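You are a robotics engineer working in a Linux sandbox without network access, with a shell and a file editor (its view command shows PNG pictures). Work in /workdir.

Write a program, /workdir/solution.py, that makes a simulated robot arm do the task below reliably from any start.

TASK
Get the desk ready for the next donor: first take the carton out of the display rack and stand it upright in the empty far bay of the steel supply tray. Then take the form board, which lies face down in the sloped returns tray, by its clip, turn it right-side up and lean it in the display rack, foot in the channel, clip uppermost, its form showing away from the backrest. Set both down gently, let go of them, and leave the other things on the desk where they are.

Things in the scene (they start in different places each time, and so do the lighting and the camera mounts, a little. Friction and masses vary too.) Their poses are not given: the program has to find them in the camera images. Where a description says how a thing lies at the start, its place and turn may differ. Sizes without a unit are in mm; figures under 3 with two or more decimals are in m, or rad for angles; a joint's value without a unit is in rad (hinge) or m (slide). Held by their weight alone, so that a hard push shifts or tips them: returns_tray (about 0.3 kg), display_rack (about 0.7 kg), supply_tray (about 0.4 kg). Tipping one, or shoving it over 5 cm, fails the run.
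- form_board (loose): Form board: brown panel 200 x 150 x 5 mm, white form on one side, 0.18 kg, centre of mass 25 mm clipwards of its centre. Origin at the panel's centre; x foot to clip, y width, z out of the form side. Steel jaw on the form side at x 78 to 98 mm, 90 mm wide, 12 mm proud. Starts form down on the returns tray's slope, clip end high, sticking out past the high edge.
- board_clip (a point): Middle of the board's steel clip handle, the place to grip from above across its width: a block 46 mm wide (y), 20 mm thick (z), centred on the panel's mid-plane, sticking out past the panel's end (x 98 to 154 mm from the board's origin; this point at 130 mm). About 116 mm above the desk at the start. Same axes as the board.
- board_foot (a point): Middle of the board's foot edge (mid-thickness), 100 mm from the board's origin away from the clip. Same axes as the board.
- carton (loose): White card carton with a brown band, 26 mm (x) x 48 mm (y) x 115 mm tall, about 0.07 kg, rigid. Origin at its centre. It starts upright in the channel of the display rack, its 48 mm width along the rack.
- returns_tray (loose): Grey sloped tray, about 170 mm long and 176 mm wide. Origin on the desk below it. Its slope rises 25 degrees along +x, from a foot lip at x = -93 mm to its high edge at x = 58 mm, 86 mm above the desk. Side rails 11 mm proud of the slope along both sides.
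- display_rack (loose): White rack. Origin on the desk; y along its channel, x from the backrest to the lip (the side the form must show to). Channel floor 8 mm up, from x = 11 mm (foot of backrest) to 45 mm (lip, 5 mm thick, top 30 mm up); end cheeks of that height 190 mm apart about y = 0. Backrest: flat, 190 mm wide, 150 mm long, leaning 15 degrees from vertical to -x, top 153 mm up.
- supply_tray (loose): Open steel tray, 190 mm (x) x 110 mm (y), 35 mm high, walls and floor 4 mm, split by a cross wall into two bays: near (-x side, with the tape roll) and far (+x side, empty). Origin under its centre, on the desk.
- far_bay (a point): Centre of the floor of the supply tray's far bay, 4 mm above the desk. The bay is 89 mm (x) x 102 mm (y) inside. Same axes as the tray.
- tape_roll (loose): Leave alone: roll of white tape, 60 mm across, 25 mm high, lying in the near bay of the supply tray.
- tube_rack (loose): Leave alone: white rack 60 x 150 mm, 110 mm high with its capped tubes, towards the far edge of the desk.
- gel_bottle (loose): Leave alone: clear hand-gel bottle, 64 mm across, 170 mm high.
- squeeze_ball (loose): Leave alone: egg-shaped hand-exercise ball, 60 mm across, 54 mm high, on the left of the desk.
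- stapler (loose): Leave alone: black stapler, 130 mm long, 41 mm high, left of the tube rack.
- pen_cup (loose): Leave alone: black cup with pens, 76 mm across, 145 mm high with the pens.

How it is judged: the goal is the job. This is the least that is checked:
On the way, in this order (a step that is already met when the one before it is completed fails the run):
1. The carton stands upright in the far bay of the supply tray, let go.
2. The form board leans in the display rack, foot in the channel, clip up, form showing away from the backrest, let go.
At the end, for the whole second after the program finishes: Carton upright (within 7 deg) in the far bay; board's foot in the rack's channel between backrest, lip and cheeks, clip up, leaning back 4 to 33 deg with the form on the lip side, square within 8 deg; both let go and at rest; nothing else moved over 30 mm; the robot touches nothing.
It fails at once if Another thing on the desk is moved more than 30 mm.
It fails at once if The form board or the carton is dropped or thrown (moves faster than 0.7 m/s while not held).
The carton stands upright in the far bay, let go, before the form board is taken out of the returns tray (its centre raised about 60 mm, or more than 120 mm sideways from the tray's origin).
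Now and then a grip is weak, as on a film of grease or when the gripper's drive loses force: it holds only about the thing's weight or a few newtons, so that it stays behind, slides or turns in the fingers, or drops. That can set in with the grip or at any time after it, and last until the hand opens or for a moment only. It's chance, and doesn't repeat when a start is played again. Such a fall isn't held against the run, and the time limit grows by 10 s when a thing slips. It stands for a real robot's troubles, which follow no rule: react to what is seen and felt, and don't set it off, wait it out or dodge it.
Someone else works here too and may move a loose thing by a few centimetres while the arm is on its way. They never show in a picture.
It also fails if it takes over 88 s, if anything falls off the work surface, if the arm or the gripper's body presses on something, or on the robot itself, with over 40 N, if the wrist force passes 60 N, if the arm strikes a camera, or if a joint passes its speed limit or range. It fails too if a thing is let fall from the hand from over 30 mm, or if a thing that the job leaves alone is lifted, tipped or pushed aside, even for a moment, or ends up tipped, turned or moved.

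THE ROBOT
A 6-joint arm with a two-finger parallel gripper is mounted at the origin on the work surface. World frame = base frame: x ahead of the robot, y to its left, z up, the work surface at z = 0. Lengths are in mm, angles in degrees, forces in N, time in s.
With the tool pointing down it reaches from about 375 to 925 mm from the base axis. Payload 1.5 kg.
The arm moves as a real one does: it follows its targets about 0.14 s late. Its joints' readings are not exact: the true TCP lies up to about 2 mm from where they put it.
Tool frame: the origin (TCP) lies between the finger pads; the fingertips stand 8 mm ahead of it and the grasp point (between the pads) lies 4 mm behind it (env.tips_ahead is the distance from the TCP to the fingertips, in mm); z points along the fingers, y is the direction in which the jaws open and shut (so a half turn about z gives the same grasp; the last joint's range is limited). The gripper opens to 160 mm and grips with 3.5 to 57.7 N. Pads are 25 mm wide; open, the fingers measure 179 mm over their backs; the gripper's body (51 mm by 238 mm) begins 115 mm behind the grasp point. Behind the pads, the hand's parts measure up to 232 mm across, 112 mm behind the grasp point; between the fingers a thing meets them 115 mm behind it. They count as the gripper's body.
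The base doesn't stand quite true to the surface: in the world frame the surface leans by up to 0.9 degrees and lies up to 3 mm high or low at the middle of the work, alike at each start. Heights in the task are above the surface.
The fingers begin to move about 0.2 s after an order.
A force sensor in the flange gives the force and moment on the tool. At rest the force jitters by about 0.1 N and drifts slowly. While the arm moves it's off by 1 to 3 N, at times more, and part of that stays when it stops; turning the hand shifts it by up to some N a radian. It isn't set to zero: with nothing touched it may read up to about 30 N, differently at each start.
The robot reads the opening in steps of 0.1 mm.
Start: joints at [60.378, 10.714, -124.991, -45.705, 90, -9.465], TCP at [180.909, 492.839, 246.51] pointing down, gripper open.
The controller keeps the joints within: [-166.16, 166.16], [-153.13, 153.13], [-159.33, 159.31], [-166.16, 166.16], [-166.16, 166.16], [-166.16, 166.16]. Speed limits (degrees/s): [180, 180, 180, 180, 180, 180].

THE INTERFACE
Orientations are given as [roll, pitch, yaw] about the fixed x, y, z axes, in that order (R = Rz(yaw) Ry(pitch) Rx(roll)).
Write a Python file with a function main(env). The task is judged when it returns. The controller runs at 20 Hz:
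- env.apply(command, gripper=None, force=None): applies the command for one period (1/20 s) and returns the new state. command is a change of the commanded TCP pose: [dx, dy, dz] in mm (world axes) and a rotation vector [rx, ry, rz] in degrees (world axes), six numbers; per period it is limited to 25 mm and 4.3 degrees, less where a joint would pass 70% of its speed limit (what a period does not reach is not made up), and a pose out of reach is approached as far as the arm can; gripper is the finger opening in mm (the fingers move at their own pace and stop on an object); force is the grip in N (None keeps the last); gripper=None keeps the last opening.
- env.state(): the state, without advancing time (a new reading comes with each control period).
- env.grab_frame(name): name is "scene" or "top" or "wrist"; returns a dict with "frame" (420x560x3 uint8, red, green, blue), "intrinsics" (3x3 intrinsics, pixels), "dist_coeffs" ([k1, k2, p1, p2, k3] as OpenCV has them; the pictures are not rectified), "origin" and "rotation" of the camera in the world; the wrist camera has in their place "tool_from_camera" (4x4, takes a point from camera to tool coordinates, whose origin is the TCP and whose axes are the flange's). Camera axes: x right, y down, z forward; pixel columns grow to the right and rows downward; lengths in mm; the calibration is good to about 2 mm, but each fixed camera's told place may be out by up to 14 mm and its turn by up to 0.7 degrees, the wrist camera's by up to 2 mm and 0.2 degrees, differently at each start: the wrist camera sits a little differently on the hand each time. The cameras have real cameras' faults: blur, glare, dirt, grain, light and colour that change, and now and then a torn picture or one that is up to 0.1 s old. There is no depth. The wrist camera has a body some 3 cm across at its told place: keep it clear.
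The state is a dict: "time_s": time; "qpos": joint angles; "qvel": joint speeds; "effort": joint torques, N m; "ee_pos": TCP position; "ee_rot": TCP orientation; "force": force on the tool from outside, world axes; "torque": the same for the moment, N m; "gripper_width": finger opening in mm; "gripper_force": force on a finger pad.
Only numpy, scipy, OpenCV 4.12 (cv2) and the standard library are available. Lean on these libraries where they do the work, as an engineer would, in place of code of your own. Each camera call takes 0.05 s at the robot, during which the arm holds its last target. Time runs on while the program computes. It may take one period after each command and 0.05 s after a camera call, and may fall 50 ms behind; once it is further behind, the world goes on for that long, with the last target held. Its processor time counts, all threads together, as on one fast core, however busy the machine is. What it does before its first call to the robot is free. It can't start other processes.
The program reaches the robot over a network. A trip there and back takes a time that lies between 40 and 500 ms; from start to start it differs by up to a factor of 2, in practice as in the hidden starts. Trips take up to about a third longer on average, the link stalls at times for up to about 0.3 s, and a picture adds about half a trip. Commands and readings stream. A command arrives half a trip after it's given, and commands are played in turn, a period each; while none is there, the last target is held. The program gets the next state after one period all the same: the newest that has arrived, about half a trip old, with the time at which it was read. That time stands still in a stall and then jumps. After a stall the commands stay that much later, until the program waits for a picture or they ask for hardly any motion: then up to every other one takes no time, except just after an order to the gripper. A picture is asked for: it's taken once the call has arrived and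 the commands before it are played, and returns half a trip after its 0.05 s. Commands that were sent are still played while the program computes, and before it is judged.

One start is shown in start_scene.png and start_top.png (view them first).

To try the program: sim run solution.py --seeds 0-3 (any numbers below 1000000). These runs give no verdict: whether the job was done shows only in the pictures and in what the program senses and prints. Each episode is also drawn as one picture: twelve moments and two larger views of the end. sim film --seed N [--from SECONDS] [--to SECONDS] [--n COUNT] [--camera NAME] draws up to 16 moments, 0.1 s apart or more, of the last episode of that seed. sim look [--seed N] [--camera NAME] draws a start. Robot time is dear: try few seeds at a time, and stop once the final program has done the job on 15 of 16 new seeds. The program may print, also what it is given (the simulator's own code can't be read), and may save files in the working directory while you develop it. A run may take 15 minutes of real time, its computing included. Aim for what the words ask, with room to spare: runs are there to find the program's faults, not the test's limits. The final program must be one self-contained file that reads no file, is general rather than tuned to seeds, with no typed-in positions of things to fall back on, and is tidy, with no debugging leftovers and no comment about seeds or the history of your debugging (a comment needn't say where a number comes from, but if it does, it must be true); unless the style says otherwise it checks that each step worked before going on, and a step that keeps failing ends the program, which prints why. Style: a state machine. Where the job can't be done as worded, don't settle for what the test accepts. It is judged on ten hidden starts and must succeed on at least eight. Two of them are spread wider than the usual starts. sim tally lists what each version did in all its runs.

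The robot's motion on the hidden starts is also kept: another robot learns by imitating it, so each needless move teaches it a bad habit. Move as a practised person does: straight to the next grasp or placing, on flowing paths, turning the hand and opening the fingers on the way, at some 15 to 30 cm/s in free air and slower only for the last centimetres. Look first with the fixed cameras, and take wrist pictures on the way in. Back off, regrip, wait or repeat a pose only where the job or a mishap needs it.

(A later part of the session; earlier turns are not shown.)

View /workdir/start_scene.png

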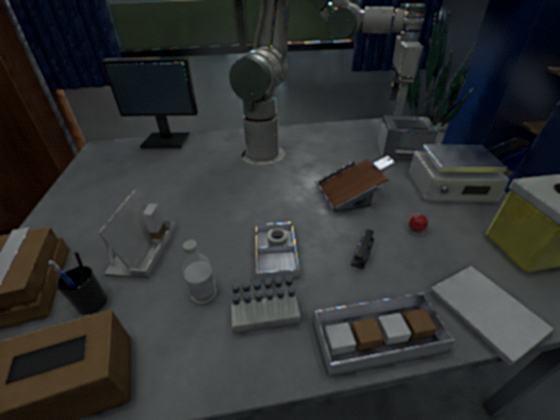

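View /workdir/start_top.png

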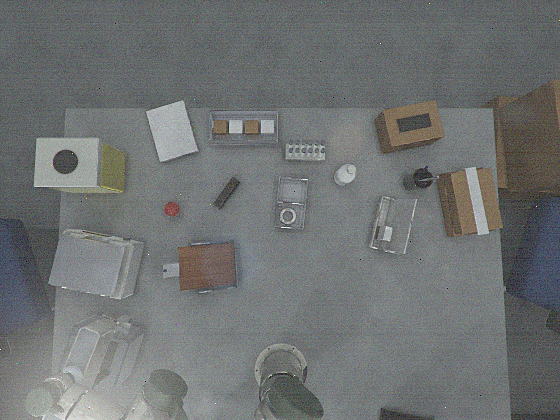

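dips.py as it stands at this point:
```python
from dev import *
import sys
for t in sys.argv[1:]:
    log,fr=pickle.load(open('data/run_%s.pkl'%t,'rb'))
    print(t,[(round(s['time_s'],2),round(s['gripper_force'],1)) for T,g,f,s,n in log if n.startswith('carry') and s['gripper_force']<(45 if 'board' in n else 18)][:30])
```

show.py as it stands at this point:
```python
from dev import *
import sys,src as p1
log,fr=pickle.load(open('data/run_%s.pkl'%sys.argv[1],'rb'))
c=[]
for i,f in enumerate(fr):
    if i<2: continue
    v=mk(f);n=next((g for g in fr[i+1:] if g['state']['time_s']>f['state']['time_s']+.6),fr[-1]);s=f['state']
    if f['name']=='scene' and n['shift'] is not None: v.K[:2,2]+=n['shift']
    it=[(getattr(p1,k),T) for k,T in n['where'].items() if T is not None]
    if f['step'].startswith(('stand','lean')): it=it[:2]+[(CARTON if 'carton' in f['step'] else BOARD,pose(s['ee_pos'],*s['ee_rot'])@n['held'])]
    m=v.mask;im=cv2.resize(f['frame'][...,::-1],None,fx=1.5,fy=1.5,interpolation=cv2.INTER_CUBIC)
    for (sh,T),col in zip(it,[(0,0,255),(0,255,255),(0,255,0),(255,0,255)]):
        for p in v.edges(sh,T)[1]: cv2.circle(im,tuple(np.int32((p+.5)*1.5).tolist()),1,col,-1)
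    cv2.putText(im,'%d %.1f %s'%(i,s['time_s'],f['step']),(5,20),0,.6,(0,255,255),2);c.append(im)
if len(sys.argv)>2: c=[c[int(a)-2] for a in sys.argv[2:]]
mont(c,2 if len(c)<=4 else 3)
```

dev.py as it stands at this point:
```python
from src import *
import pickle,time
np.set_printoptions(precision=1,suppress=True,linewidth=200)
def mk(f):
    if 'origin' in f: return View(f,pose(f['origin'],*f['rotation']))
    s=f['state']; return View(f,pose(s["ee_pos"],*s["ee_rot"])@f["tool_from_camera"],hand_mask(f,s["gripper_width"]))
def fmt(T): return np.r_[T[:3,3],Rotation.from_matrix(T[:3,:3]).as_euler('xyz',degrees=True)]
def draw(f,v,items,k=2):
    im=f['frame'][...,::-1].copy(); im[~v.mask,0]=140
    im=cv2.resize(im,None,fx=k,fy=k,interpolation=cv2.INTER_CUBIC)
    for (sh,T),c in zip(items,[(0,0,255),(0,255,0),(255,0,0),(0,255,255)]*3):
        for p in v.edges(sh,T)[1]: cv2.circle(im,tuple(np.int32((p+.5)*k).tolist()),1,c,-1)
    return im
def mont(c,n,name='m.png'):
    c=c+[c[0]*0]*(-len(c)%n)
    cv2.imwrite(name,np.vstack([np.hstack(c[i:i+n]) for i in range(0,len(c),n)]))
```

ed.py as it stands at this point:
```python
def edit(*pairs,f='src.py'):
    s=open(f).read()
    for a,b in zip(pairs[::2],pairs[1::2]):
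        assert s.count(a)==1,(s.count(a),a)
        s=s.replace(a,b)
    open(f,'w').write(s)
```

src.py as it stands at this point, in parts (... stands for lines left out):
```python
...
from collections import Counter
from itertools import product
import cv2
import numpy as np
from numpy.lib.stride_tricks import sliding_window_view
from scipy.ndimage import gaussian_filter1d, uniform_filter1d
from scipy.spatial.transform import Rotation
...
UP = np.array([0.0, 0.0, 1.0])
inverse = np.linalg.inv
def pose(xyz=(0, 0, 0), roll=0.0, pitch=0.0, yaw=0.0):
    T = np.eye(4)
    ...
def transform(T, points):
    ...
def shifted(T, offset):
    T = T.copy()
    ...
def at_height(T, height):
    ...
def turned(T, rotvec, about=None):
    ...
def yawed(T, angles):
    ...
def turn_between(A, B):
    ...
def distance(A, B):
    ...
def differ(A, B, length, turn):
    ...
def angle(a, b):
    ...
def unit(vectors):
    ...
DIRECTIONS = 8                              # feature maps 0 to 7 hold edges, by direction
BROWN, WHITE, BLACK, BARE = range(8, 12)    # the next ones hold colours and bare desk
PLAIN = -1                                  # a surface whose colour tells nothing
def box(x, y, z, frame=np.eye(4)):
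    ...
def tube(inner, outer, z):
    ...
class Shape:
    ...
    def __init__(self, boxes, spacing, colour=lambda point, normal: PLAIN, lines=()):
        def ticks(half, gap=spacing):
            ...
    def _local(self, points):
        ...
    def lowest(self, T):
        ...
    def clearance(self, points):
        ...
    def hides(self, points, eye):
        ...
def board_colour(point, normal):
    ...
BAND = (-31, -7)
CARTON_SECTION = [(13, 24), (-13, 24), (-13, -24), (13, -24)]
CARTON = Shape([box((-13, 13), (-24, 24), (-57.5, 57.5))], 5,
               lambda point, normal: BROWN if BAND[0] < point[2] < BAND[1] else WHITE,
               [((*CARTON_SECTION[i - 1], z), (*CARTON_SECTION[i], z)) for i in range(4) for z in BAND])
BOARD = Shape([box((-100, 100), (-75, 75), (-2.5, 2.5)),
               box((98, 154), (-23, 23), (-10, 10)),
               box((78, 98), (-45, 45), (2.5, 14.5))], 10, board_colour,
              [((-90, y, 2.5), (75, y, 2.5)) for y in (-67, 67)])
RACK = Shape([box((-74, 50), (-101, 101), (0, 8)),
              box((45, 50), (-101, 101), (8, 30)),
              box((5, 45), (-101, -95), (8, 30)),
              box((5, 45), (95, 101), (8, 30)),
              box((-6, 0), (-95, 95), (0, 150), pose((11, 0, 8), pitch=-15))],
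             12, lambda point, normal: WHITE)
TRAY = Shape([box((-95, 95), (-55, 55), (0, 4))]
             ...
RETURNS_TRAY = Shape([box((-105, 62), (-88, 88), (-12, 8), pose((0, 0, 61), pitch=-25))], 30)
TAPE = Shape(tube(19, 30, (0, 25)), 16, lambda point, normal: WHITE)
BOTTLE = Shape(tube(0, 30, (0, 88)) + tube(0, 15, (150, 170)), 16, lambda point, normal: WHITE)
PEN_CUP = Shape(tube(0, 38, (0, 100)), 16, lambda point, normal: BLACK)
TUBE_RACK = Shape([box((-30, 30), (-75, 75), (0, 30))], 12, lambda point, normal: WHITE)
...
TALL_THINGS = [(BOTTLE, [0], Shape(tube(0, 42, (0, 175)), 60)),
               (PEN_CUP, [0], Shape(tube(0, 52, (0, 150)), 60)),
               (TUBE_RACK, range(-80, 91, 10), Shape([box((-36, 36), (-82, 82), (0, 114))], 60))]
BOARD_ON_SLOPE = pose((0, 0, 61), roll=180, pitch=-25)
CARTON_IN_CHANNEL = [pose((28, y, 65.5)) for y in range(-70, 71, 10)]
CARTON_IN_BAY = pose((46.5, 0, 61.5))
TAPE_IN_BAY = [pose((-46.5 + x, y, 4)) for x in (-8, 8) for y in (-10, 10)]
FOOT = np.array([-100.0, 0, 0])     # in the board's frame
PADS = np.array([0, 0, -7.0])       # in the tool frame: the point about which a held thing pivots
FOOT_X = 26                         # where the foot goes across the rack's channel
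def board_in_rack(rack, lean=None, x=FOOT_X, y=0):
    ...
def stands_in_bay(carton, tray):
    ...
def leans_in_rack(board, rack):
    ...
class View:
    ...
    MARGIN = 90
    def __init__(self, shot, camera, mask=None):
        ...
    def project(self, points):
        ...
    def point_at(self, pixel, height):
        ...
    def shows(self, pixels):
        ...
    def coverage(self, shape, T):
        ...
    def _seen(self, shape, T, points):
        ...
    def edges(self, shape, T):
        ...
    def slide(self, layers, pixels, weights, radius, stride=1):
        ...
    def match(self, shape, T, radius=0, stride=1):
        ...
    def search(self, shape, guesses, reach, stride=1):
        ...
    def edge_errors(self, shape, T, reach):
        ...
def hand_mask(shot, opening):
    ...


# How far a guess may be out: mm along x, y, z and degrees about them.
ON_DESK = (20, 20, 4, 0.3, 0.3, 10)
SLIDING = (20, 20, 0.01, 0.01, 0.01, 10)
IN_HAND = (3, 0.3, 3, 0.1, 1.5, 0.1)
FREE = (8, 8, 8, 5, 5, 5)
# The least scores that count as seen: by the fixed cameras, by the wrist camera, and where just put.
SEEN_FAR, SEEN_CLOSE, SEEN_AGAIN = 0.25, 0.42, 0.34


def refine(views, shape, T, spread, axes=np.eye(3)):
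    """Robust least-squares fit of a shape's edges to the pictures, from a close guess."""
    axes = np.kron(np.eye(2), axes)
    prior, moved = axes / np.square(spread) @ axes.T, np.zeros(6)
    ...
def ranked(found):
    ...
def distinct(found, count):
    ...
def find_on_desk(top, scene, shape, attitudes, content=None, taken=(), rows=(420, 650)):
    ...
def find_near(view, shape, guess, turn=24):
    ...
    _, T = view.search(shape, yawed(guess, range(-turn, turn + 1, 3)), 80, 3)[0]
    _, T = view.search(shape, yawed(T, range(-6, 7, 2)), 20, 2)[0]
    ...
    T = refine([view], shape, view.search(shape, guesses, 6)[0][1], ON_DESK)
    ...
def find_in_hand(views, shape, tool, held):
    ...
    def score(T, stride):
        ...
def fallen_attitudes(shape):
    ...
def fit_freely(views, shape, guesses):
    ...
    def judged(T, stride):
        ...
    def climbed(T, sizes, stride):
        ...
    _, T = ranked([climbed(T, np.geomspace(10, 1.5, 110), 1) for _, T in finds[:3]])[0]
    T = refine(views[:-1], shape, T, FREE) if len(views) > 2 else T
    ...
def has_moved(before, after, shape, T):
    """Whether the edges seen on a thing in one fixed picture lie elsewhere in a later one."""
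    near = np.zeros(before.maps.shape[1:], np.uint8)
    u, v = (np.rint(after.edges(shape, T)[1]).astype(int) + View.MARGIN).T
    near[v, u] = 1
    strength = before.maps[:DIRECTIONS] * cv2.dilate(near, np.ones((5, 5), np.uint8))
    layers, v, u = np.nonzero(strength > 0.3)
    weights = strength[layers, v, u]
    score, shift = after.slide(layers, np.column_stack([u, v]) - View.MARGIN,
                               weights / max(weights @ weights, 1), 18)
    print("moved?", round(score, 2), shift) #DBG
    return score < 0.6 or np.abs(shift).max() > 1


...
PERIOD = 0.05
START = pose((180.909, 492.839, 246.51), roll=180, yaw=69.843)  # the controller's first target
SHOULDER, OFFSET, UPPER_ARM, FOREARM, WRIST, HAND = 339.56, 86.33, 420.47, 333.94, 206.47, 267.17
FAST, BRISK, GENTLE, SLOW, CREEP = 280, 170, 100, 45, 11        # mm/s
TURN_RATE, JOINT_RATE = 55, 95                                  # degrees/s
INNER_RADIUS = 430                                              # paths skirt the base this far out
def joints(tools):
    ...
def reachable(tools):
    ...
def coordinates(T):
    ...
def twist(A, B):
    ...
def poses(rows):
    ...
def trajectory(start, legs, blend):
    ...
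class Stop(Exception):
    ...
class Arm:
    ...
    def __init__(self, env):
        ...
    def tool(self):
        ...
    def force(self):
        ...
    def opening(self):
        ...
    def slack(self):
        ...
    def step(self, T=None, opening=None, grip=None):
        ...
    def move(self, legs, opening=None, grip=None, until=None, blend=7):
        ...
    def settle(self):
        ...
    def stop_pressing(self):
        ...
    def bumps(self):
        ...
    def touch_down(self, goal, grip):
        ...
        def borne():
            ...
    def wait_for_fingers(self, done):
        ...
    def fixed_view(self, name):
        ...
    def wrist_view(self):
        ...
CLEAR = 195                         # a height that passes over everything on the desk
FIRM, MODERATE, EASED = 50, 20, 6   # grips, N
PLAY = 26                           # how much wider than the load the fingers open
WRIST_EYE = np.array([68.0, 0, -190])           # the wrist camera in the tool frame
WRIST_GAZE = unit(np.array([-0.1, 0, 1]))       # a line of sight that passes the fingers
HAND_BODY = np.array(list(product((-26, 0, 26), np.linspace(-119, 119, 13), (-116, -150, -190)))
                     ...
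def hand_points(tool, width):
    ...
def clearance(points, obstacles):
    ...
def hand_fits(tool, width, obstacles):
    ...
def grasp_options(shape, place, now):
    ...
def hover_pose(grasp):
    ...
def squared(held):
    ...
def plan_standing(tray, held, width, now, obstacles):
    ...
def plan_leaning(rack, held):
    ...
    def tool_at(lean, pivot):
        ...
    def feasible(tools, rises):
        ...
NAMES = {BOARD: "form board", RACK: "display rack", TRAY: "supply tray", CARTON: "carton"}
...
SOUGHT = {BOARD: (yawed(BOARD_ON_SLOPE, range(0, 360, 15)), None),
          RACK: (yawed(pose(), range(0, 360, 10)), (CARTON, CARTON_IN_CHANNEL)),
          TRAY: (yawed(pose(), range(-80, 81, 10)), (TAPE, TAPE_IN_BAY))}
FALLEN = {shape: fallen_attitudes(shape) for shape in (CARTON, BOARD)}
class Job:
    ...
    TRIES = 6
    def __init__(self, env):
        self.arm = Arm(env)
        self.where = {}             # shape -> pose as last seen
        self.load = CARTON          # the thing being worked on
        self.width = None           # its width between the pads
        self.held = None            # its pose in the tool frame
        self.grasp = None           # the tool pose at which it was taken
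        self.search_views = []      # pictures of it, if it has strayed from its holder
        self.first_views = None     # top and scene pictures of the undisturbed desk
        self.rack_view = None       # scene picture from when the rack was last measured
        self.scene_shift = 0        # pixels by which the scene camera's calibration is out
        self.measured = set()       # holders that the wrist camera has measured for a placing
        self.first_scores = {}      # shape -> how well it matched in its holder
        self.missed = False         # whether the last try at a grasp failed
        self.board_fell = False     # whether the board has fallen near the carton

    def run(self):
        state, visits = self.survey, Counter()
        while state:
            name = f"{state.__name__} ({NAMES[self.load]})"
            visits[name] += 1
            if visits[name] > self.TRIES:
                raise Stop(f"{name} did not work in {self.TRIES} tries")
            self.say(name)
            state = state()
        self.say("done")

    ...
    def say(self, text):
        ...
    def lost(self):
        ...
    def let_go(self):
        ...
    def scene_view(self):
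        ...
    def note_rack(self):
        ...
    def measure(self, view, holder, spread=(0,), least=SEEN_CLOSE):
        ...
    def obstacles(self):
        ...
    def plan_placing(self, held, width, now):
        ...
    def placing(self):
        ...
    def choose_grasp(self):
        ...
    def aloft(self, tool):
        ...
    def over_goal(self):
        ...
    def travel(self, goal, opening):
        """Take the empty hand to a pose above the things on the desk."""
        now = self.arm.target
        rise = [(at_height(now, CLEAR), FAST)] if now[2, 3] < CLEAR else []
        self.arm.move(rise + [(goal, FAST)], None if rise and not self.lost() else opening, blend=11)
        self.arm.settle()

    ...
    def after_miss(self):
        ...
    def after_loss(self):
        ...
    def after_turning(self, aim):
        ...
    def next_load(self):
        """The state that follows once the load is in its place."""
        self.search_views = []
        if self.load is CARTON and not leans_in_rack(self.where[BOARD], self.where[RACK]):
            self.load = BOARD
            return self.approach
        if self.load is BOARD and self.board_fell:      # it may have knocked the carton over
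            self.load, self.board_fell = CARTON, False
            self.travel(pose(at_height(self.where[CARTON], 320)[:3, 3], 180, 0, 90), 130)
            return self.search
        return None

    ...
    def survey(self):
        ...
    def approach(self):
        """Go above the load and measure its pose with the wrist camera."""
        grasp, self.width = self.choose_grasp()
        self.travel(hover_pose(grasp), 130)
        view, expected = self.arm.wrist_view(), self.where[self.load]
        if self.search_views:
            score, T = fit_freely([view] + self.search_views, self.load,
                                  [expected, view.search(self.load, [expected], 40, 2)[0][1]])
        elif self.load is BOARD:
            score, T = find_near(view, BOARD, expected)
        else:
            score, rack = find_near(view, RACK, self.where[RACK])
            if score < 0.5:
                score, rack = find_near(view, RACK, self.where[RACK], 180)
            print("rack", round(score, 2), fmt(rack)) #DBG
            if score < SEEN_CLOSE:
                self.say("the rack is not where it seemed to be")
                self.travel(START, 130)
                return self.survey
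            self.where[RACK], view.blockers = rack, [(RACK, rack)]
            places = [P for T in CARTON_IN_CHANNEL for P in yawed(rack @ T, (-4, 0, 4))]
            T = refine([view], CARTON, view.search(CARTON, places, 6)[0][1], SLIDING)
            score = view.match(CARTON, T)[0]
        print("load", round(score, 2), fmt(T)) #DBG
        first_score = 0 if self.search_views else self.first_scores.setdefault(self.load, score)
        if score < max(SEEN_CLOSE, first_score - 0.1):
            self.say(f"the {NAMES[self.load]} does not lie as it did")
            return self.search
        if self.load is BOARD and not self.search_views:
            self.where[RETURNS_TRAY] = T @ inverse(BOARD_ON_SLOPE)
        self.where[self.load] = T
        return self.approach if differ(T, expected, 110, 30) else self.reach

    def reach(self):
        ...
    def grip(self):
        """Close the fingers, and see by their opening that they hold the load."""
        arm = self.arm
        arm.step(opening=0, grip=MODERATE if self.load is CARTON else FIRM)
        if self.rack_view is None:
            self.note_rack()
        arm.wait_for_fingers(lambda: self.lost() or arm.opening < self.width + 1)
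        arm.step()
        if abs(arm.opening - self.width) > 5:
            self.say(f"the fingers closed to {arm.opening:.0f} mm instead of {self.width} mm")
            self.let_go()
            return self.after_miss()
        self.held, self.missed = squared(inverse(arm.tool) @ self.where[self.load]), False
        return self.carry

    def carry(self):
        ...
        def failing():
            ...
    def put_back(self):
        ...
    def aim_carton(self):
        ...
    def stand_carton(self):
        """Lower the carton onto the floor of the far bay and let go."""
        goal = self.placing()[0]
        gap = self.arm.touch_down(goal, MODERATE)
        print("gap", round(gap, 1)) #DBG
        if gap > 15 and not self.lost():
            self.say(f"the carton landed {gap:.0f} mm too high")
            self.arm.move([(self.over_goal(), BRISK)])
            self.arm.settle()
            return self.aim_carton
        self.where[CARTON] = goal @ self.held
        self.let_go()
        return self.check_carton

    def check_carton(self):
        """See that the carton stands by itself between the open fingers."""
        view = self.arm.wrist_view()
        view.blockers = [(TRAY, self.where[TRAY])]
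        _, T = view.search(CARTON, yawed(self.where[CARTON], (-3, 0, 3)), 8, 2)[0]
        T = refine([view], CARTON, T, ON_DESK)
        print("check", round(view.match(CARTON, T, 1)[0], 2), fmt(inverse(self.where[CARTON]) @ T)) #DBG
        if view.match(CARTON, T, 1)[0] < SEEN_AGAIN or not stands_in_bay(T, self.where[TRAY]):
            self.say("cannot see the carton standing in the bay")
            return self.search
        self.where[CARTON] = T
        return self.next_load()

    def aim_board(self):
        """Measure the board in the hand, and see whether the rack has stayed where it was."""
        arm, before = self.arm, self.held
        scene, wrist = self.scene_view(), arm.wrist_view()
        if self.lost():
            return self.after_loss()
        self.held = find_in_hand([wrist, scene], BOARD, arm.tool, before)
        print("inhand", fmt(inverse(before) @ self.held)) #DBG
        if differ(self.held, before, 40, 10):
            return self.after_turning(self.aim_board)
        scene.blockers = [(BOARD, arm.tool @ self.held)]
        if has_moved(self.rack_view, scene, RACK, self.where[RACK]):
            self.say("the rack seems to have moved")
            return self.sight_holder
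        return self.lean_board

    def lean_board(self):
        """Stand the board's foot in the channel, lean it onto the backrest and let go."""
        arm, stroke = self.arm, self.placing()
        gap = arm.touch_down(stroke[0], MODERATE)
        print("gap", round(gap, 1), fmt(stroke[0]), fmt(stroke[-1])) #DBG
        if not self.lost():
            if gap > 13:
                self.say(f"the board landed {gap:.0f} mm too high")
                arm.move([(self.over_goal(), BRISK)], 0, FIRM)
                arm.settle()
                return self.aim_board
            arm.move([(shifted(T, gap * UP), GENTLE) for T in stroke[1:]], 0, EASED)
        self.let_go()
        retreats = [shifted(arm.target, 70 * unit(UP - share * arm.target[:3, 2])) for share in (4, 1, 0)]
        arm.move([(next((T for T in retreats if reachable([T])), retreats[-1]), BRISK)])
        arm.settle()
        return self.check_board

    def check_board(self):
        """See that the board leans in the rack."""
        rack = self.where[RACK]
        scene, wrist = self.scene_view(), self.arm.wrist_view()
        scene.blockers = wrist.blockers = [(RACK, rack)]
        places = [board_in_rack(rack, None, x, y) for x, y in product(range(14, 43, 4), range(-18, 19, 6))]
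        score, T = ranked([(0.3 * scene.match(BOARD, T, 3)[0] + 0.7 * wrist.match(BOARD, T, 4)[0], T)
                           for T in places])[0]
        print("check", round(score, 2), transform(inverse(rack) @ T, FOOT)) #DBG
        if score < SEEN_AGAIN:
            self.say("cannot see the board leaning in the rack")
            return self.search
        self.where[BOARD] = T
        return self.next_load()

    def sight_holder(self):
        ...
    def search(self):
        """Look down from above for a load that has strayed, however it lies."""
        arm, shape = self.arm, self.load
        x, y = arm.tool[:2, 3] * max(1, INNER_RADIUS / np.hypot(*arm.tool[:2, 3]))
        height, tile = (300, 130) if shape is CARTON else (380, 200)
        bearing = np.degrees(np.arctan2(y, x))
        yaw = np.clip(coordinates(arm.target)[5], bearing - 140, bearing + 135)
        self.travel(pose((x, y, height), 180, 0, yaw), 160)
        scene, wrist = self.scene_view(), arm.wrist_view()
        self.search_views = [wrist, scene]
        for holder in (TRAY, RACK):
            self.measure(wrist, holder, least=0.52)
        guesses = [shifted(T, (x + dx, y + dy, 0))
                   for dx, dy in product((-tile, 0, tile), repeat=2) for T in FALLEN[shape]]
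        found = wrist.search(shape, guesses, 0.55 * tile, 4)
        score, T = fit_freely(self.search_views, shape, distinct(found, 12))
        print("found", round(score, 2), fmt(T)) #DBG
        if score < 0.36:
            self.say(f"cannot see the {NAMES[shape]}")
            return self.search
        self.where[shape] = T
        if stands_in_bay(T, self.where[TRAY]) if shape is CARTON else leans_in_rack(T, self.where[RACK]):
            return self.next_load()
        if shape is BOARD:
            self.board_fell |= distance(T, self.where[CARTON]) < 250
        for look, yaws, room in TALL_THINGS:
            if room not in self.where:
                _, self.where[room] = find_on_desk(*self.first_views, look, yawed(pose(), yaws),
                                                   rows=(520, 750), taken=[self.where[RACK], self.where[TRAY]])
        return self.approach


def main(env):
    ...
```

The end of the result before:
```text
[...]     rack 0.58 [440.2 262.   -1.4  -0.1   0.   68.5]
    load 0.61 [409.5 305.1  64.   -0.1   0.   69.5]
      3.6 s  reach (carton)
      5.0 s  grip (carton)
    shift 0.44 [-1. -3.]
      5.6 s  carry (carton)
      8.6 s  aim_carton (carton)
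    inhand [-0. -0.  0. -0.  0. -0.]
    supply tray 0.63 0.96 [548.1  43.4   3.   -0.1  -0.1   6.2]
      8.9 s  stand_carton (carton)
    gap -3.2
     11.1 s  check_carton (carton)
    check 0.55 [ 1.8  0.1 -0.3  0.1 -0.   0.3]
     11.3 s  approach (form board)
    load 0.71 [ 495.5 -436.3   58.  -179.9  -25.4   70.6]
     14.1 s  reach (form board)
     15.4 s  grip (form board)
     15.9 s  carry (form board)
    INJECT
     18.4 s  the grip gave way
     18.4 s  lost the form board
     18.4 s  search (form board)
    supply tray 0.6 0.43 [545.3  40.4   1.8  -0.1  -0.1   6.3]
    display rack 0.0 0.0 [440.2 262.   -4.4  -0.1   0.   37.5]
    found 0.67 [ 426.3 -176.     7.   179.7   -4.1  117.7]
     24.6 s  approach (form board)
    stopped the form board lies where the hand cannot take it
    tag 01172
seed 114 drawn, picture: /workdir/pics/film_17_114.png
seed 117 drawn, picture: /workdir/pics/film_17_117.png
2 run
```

```bash
cd /workdir; python3 dips.py 04138; python3 show.py 01172 7 8; mv m.png m2.png; python3 show.py 04138 10 11 12 13;python3 -c "
import cv2,numpy as np
cv2.imwrite('m.png',cv2.resize(np.vstack([cv2.imread('m2.png'),cv2.imread('m.png')]),None,fx=.7,fy=.7,interpolation=cv2.INTER_AREA))"
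cat > t8.py <<'E'
from dev import *
j=Job(None);j.load=BOARD;j.arm.target=pose((480,-250,380),180,0,70)
j.where={RACK:pose((440,262,0),yaw=68.5),TRAY:pose((545,40,0),yaw=6),BOARD:pose((426.3,-176,7),179.7,-4.1,117.7)}
for t,w in grasp_options(BOARD,j.where[BOARD],j.arm.target): print(fmt(t),joints(t[None]),reachable([t,shifted(t,70*UP),shifted(t,130*UP),hover_pose(t)]),hand_fits(t,w,j.obstacles()),len(j.plan_placing(inverse(t)@j.where[BOARD],w,t)))
r=np.random.default_rng(0);ok=0
for i in range(150):
    j.where={RACK:pose((r.uniform(400,600),r.choice((-1,1))*r.uniform(200,400),0),yaw=r.uniform(60,80))}
    up=i%2;j.where[BOARD]=pose((r.uniform(400,600),r.uniform(-100,100)-.5*j.where[RACK][1,3],6 if up else 10),0 if up else 180,-2 if up else -4,r.uniform(30,130)+180*up)
    try: j.choose_grasp();ok+=1
    except Stop: pass
print(ok/150)
E
python3 t8.py
```

View /workdir/m.png

```text
04138 [(20.85, 0.0), (20.9, 0.0), (20.95, 0.0), (21.0, 0.0), (21.05, 0.0), (21.1, 0.0), (21.15, 0.0), (21.2, 0.0), (21.25, 0.0), (21.3, 0.0), (21.35, 0.0), (30.69, 18.1)]
[368.2 -65.3  18.1 179.6  40.9 117.4] [[   0.6  102.1 -149.   177.1   54.5 -124.1]] False True 7
[367.9 -64.8  17.3 179.7  30.9 117.5] [[  -5.8   97.3 -154.4  179.9   64.8 -127.5]] False True 7
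[368.4 -65.7  18.6 179.5  50.9 117.3] [[   6.4  105.7 -142.6  177.5   43.8 -121.6]] False True 7
[ 368.2  -65.3   18.1 -179.6  -40.9  -62.6] [[   0.6  102.1 -149.   177.1   54.5   55.9]] False True 7
[ 367.9  -64.8   17.3 -179.7  -30.9  -62.5] [[  -5.8   97.3 -154.4  179.9   64.8   52.5]] False True 7
[367.6 -64.2  16.  179.7  20.9 117.6] [[ -12.    89.9 -158.2 -172.    74.3 -131.6]] False True 7
[ 368.4  -65.7   18.6 -179.5  -50.9  -62.7] [[   6.4  105.7 -142.6  177.5   43.8   58.4]] False True 7
[368.6 -66.1  18.6 179.4  60.9 117.1] [[  11.4  109.  -134.7  179.3   33.1 -120.9]] False True 7
[ 367.6  -64.2   16.  -179.7  -20.9  -62.4] [[ -12.    89.9 -158.2 -172.    74.3   48.4]] False True 7
[ 368.6  -66.1   18.6 -179.4  -60.9  -62.9] [[  11.4  109.  -134.7  179.3   33.1   59.1]] False True 7
[367.3 -63.6  14.4 179.7  10.9 117.6] [[ -17.8   78.6 -159.8 -156.4   82.6 -136. ]] False True 7
[ 367.3  -63.6   14.4 -179.7  -10.9  -62.4] [[ -17.8   78.6 -159.8 -156.4   82.6   44. ]] False True 7
[367.  -63.   12.4 179.7   0.9 117.7] [[ -22.9   64.4 -158.5 -133.8   89.7 -140.6]] False True 0
[ 367.   -63.    12.4 -179.7   -0.9  -62.3] [[ -22.9   64.4 -158.5 -133.8   89.7   39.4]] False True 0
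0.8266666666666667
```

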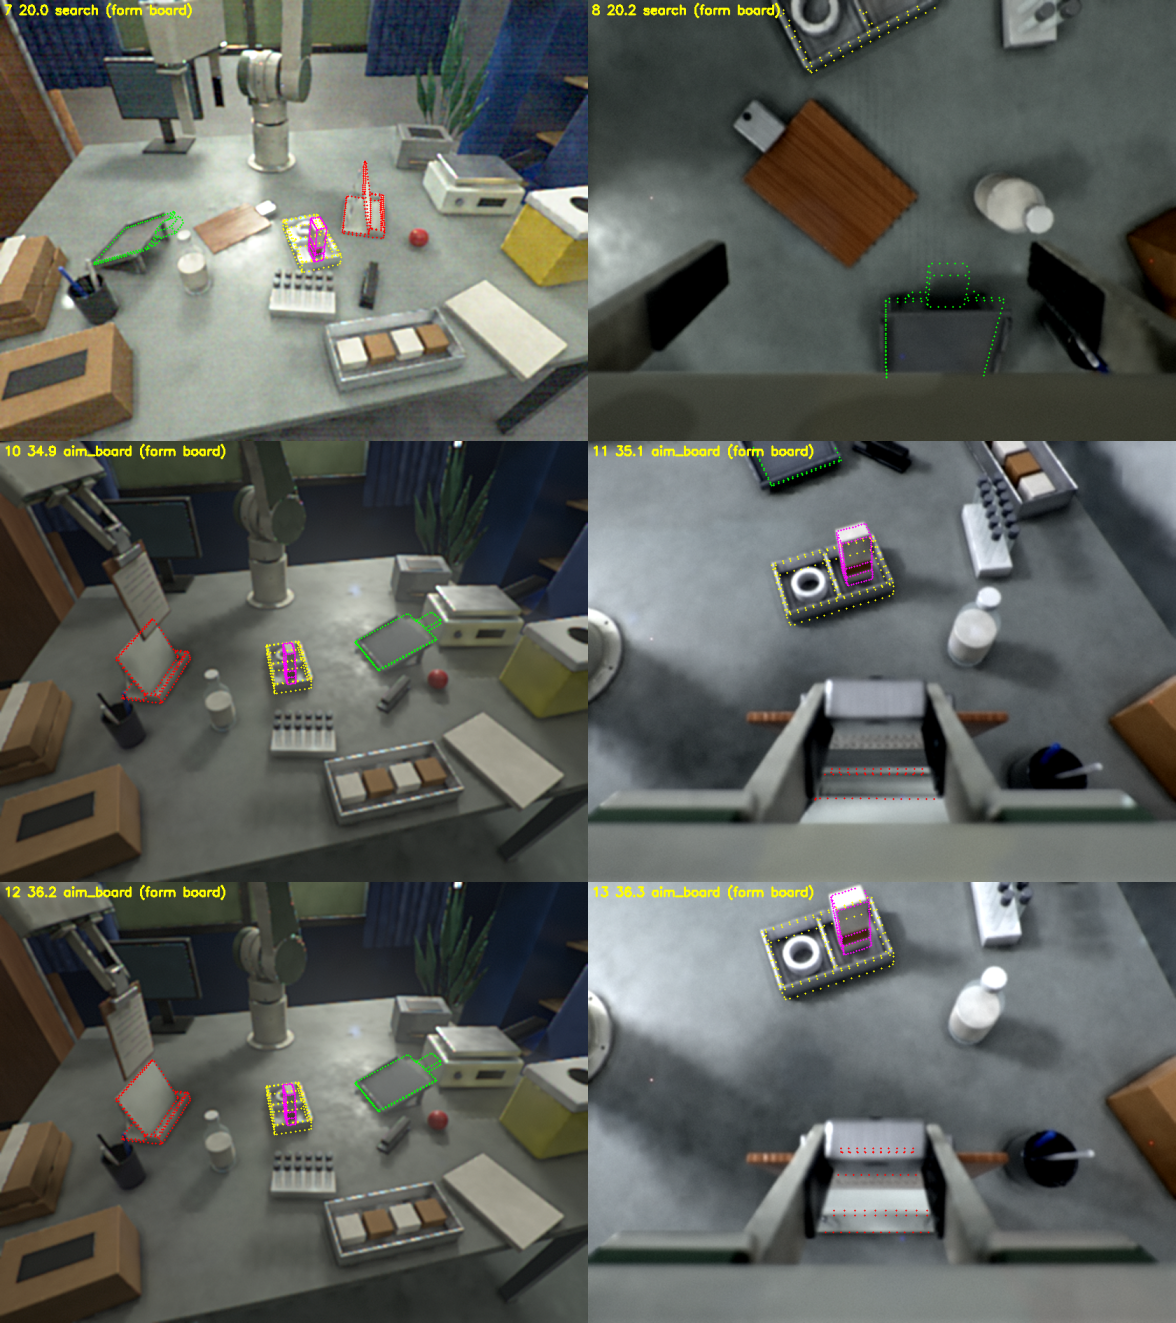

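```bash
cd /workdir; python3 - <<'E'
from ed import edit
edit('''    """Whether the edges seen on a thing in one fixed picture lie elsewhere in a later one."""''','''    """Whether a thing's edges in one fixed picture lie elsewhere in a later one; None if unclear."""''',
"    return score < 0.6 or np.abs(shift).max() > 1","    return bool(np.abs(shift).max() > 1) if score > 0.5 else None",
'''self.where[RACK]):
            self.say("the rack seems to have moved")''','''self.where[RACK]) is not False:
            self.say("the rack may have moved")''',
'''        if score < SEEN_AGAIN:
''','''        scene.blockers = [(BOARD, T)]
        if score < SEEN_AGAIN or has_moved(self.rack_view, scene, RACK, rack):
''',
'''        view = self.arm.wrist_view()
        view.blockers = [(TRAY''','''        view = self.arm.wrist_view()
        view.blockers = [(CARTON, self.where[CARTON])]
        self.measure(view, TRAY, least=SEEN_WELL)
        view.blockers = [(TRAY''',"least=0.52","least=SEEN_WELL","if score < 0.5:","if score < SEEN_WELL:",
'''# The least scores that count as seen: by the fixed cameras, by the wrist camera, and where just put.
SEEN_FAR, SEEN_CLOSE, SEEN_AGAIN = 0.25, 0.42, 0.34''','''# The least scores at which a thing counts as seen.
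SEEN_FAR = 0.25     # by the fixed cameras
SEEN_AGAIN = 0.34   # where it has just been put
SEEN_CLOSE = 0.42   # by the wrist camera, aimed at it
SEEN_WELL = 0.51    # by the wrist camera, beyond doubt''',
"gap > 15 and not self.lost()","gap > (15 if self.first_try else 26) and not self.lost()     # the rim is 31 mm up".replace("self.lost()     # the rim is 31 mm up","self.lost()"),
"if gap > 13:","if gap > (13 if self.first_try else 18):",
'''            self.say(name)
''','''            self.first_try = visits[name] == 1
            self.say(name)
''','''        self.missed = False         #''','''        self.first_try = True       # whether the present state runs for the first time
        self.missed = False         #''')
E
grep -v '#DBG' src.py > solution.py; awk 'length>110' solution.py; wc -l solution.py
cat > ends.py <<'E'
import sys,glob,os,cv2,numpy as np
c=[]
for s in sys.argv[1:]:
    im=cv2.imread(max(glob.glob(f'pics/film_*_{s}.png'),key=os.path.getmtime))
    a=cv2.resize(im[470:660,930:1183],(400,300),interpolation=cv2.INTER_CUBIC);b=cv2.resize(im[675:,:600],(400,300),interpolation=cv2.INTER_AREA)[:,60:340];t=im[770:1070,740:1080]
    r=np.hstack([a,b,t]);cv2.putText(r,s,(5,25),0,.8,(0,255,255),2);c.append(r)
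c+=[c[0]*0]*(len(c)%2)
cv2.imwrite('m.png',np.vstack([np.hstack(c[i:i+2]) for i in range(0,len(c),2)]))
E
cat > brief.sh <<'E'
sim run solution.py --seeds $1 | tee -a final.log | grep -Ev '  (survey|reach|grip|carry|aim_|stand_|check_|lean_|approach)[a-z]* \(|drawn|printed'
E
bash brief.sh 1000-1003; python3 ends.py 1000 1001 1002 1003
```

View /workdir/m.png

```text
                                                   rows=(520, 750), taken=[self.where[RACK], self.where[TRAY]])
1217 solution.py
seed 1000: ran (28.32 s, 1.83 s of it while the program computed)
  peaks (forces smoothed over 0.04 s; joint_speed as a share of its limit): {'wrist_N': 15.56, 'joint_speed': 0.33}
     27.0 s  done
seed 1001: ran (29.12 s, 2.76 s of it while the program computed)
  peaks (forces smoothed over 0.04 s; joint_speed as a share of its limit): {'wrist_N': 11.44, 'joint_speed': 0.51}
     27.8 s  done
seed 1002: ran (29.79 s, 2.2 s of it while the program computed)
  peaks (forces smoothed over 0.04 s; joint_speed as a share of its limit): {'wrist_N': 11.71, 'joint_speed': 0.35}
     28.5 s  done
seed 1003: ran (25.91 s, 2.22 s of it while the program computed)
  peaks (forces smoothed over 0.04 s; joint_speed as a share of its limit): {'wrist_N': 8.93, 'joint_speed': 0.5}
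     24.6 s  done
4 run
```

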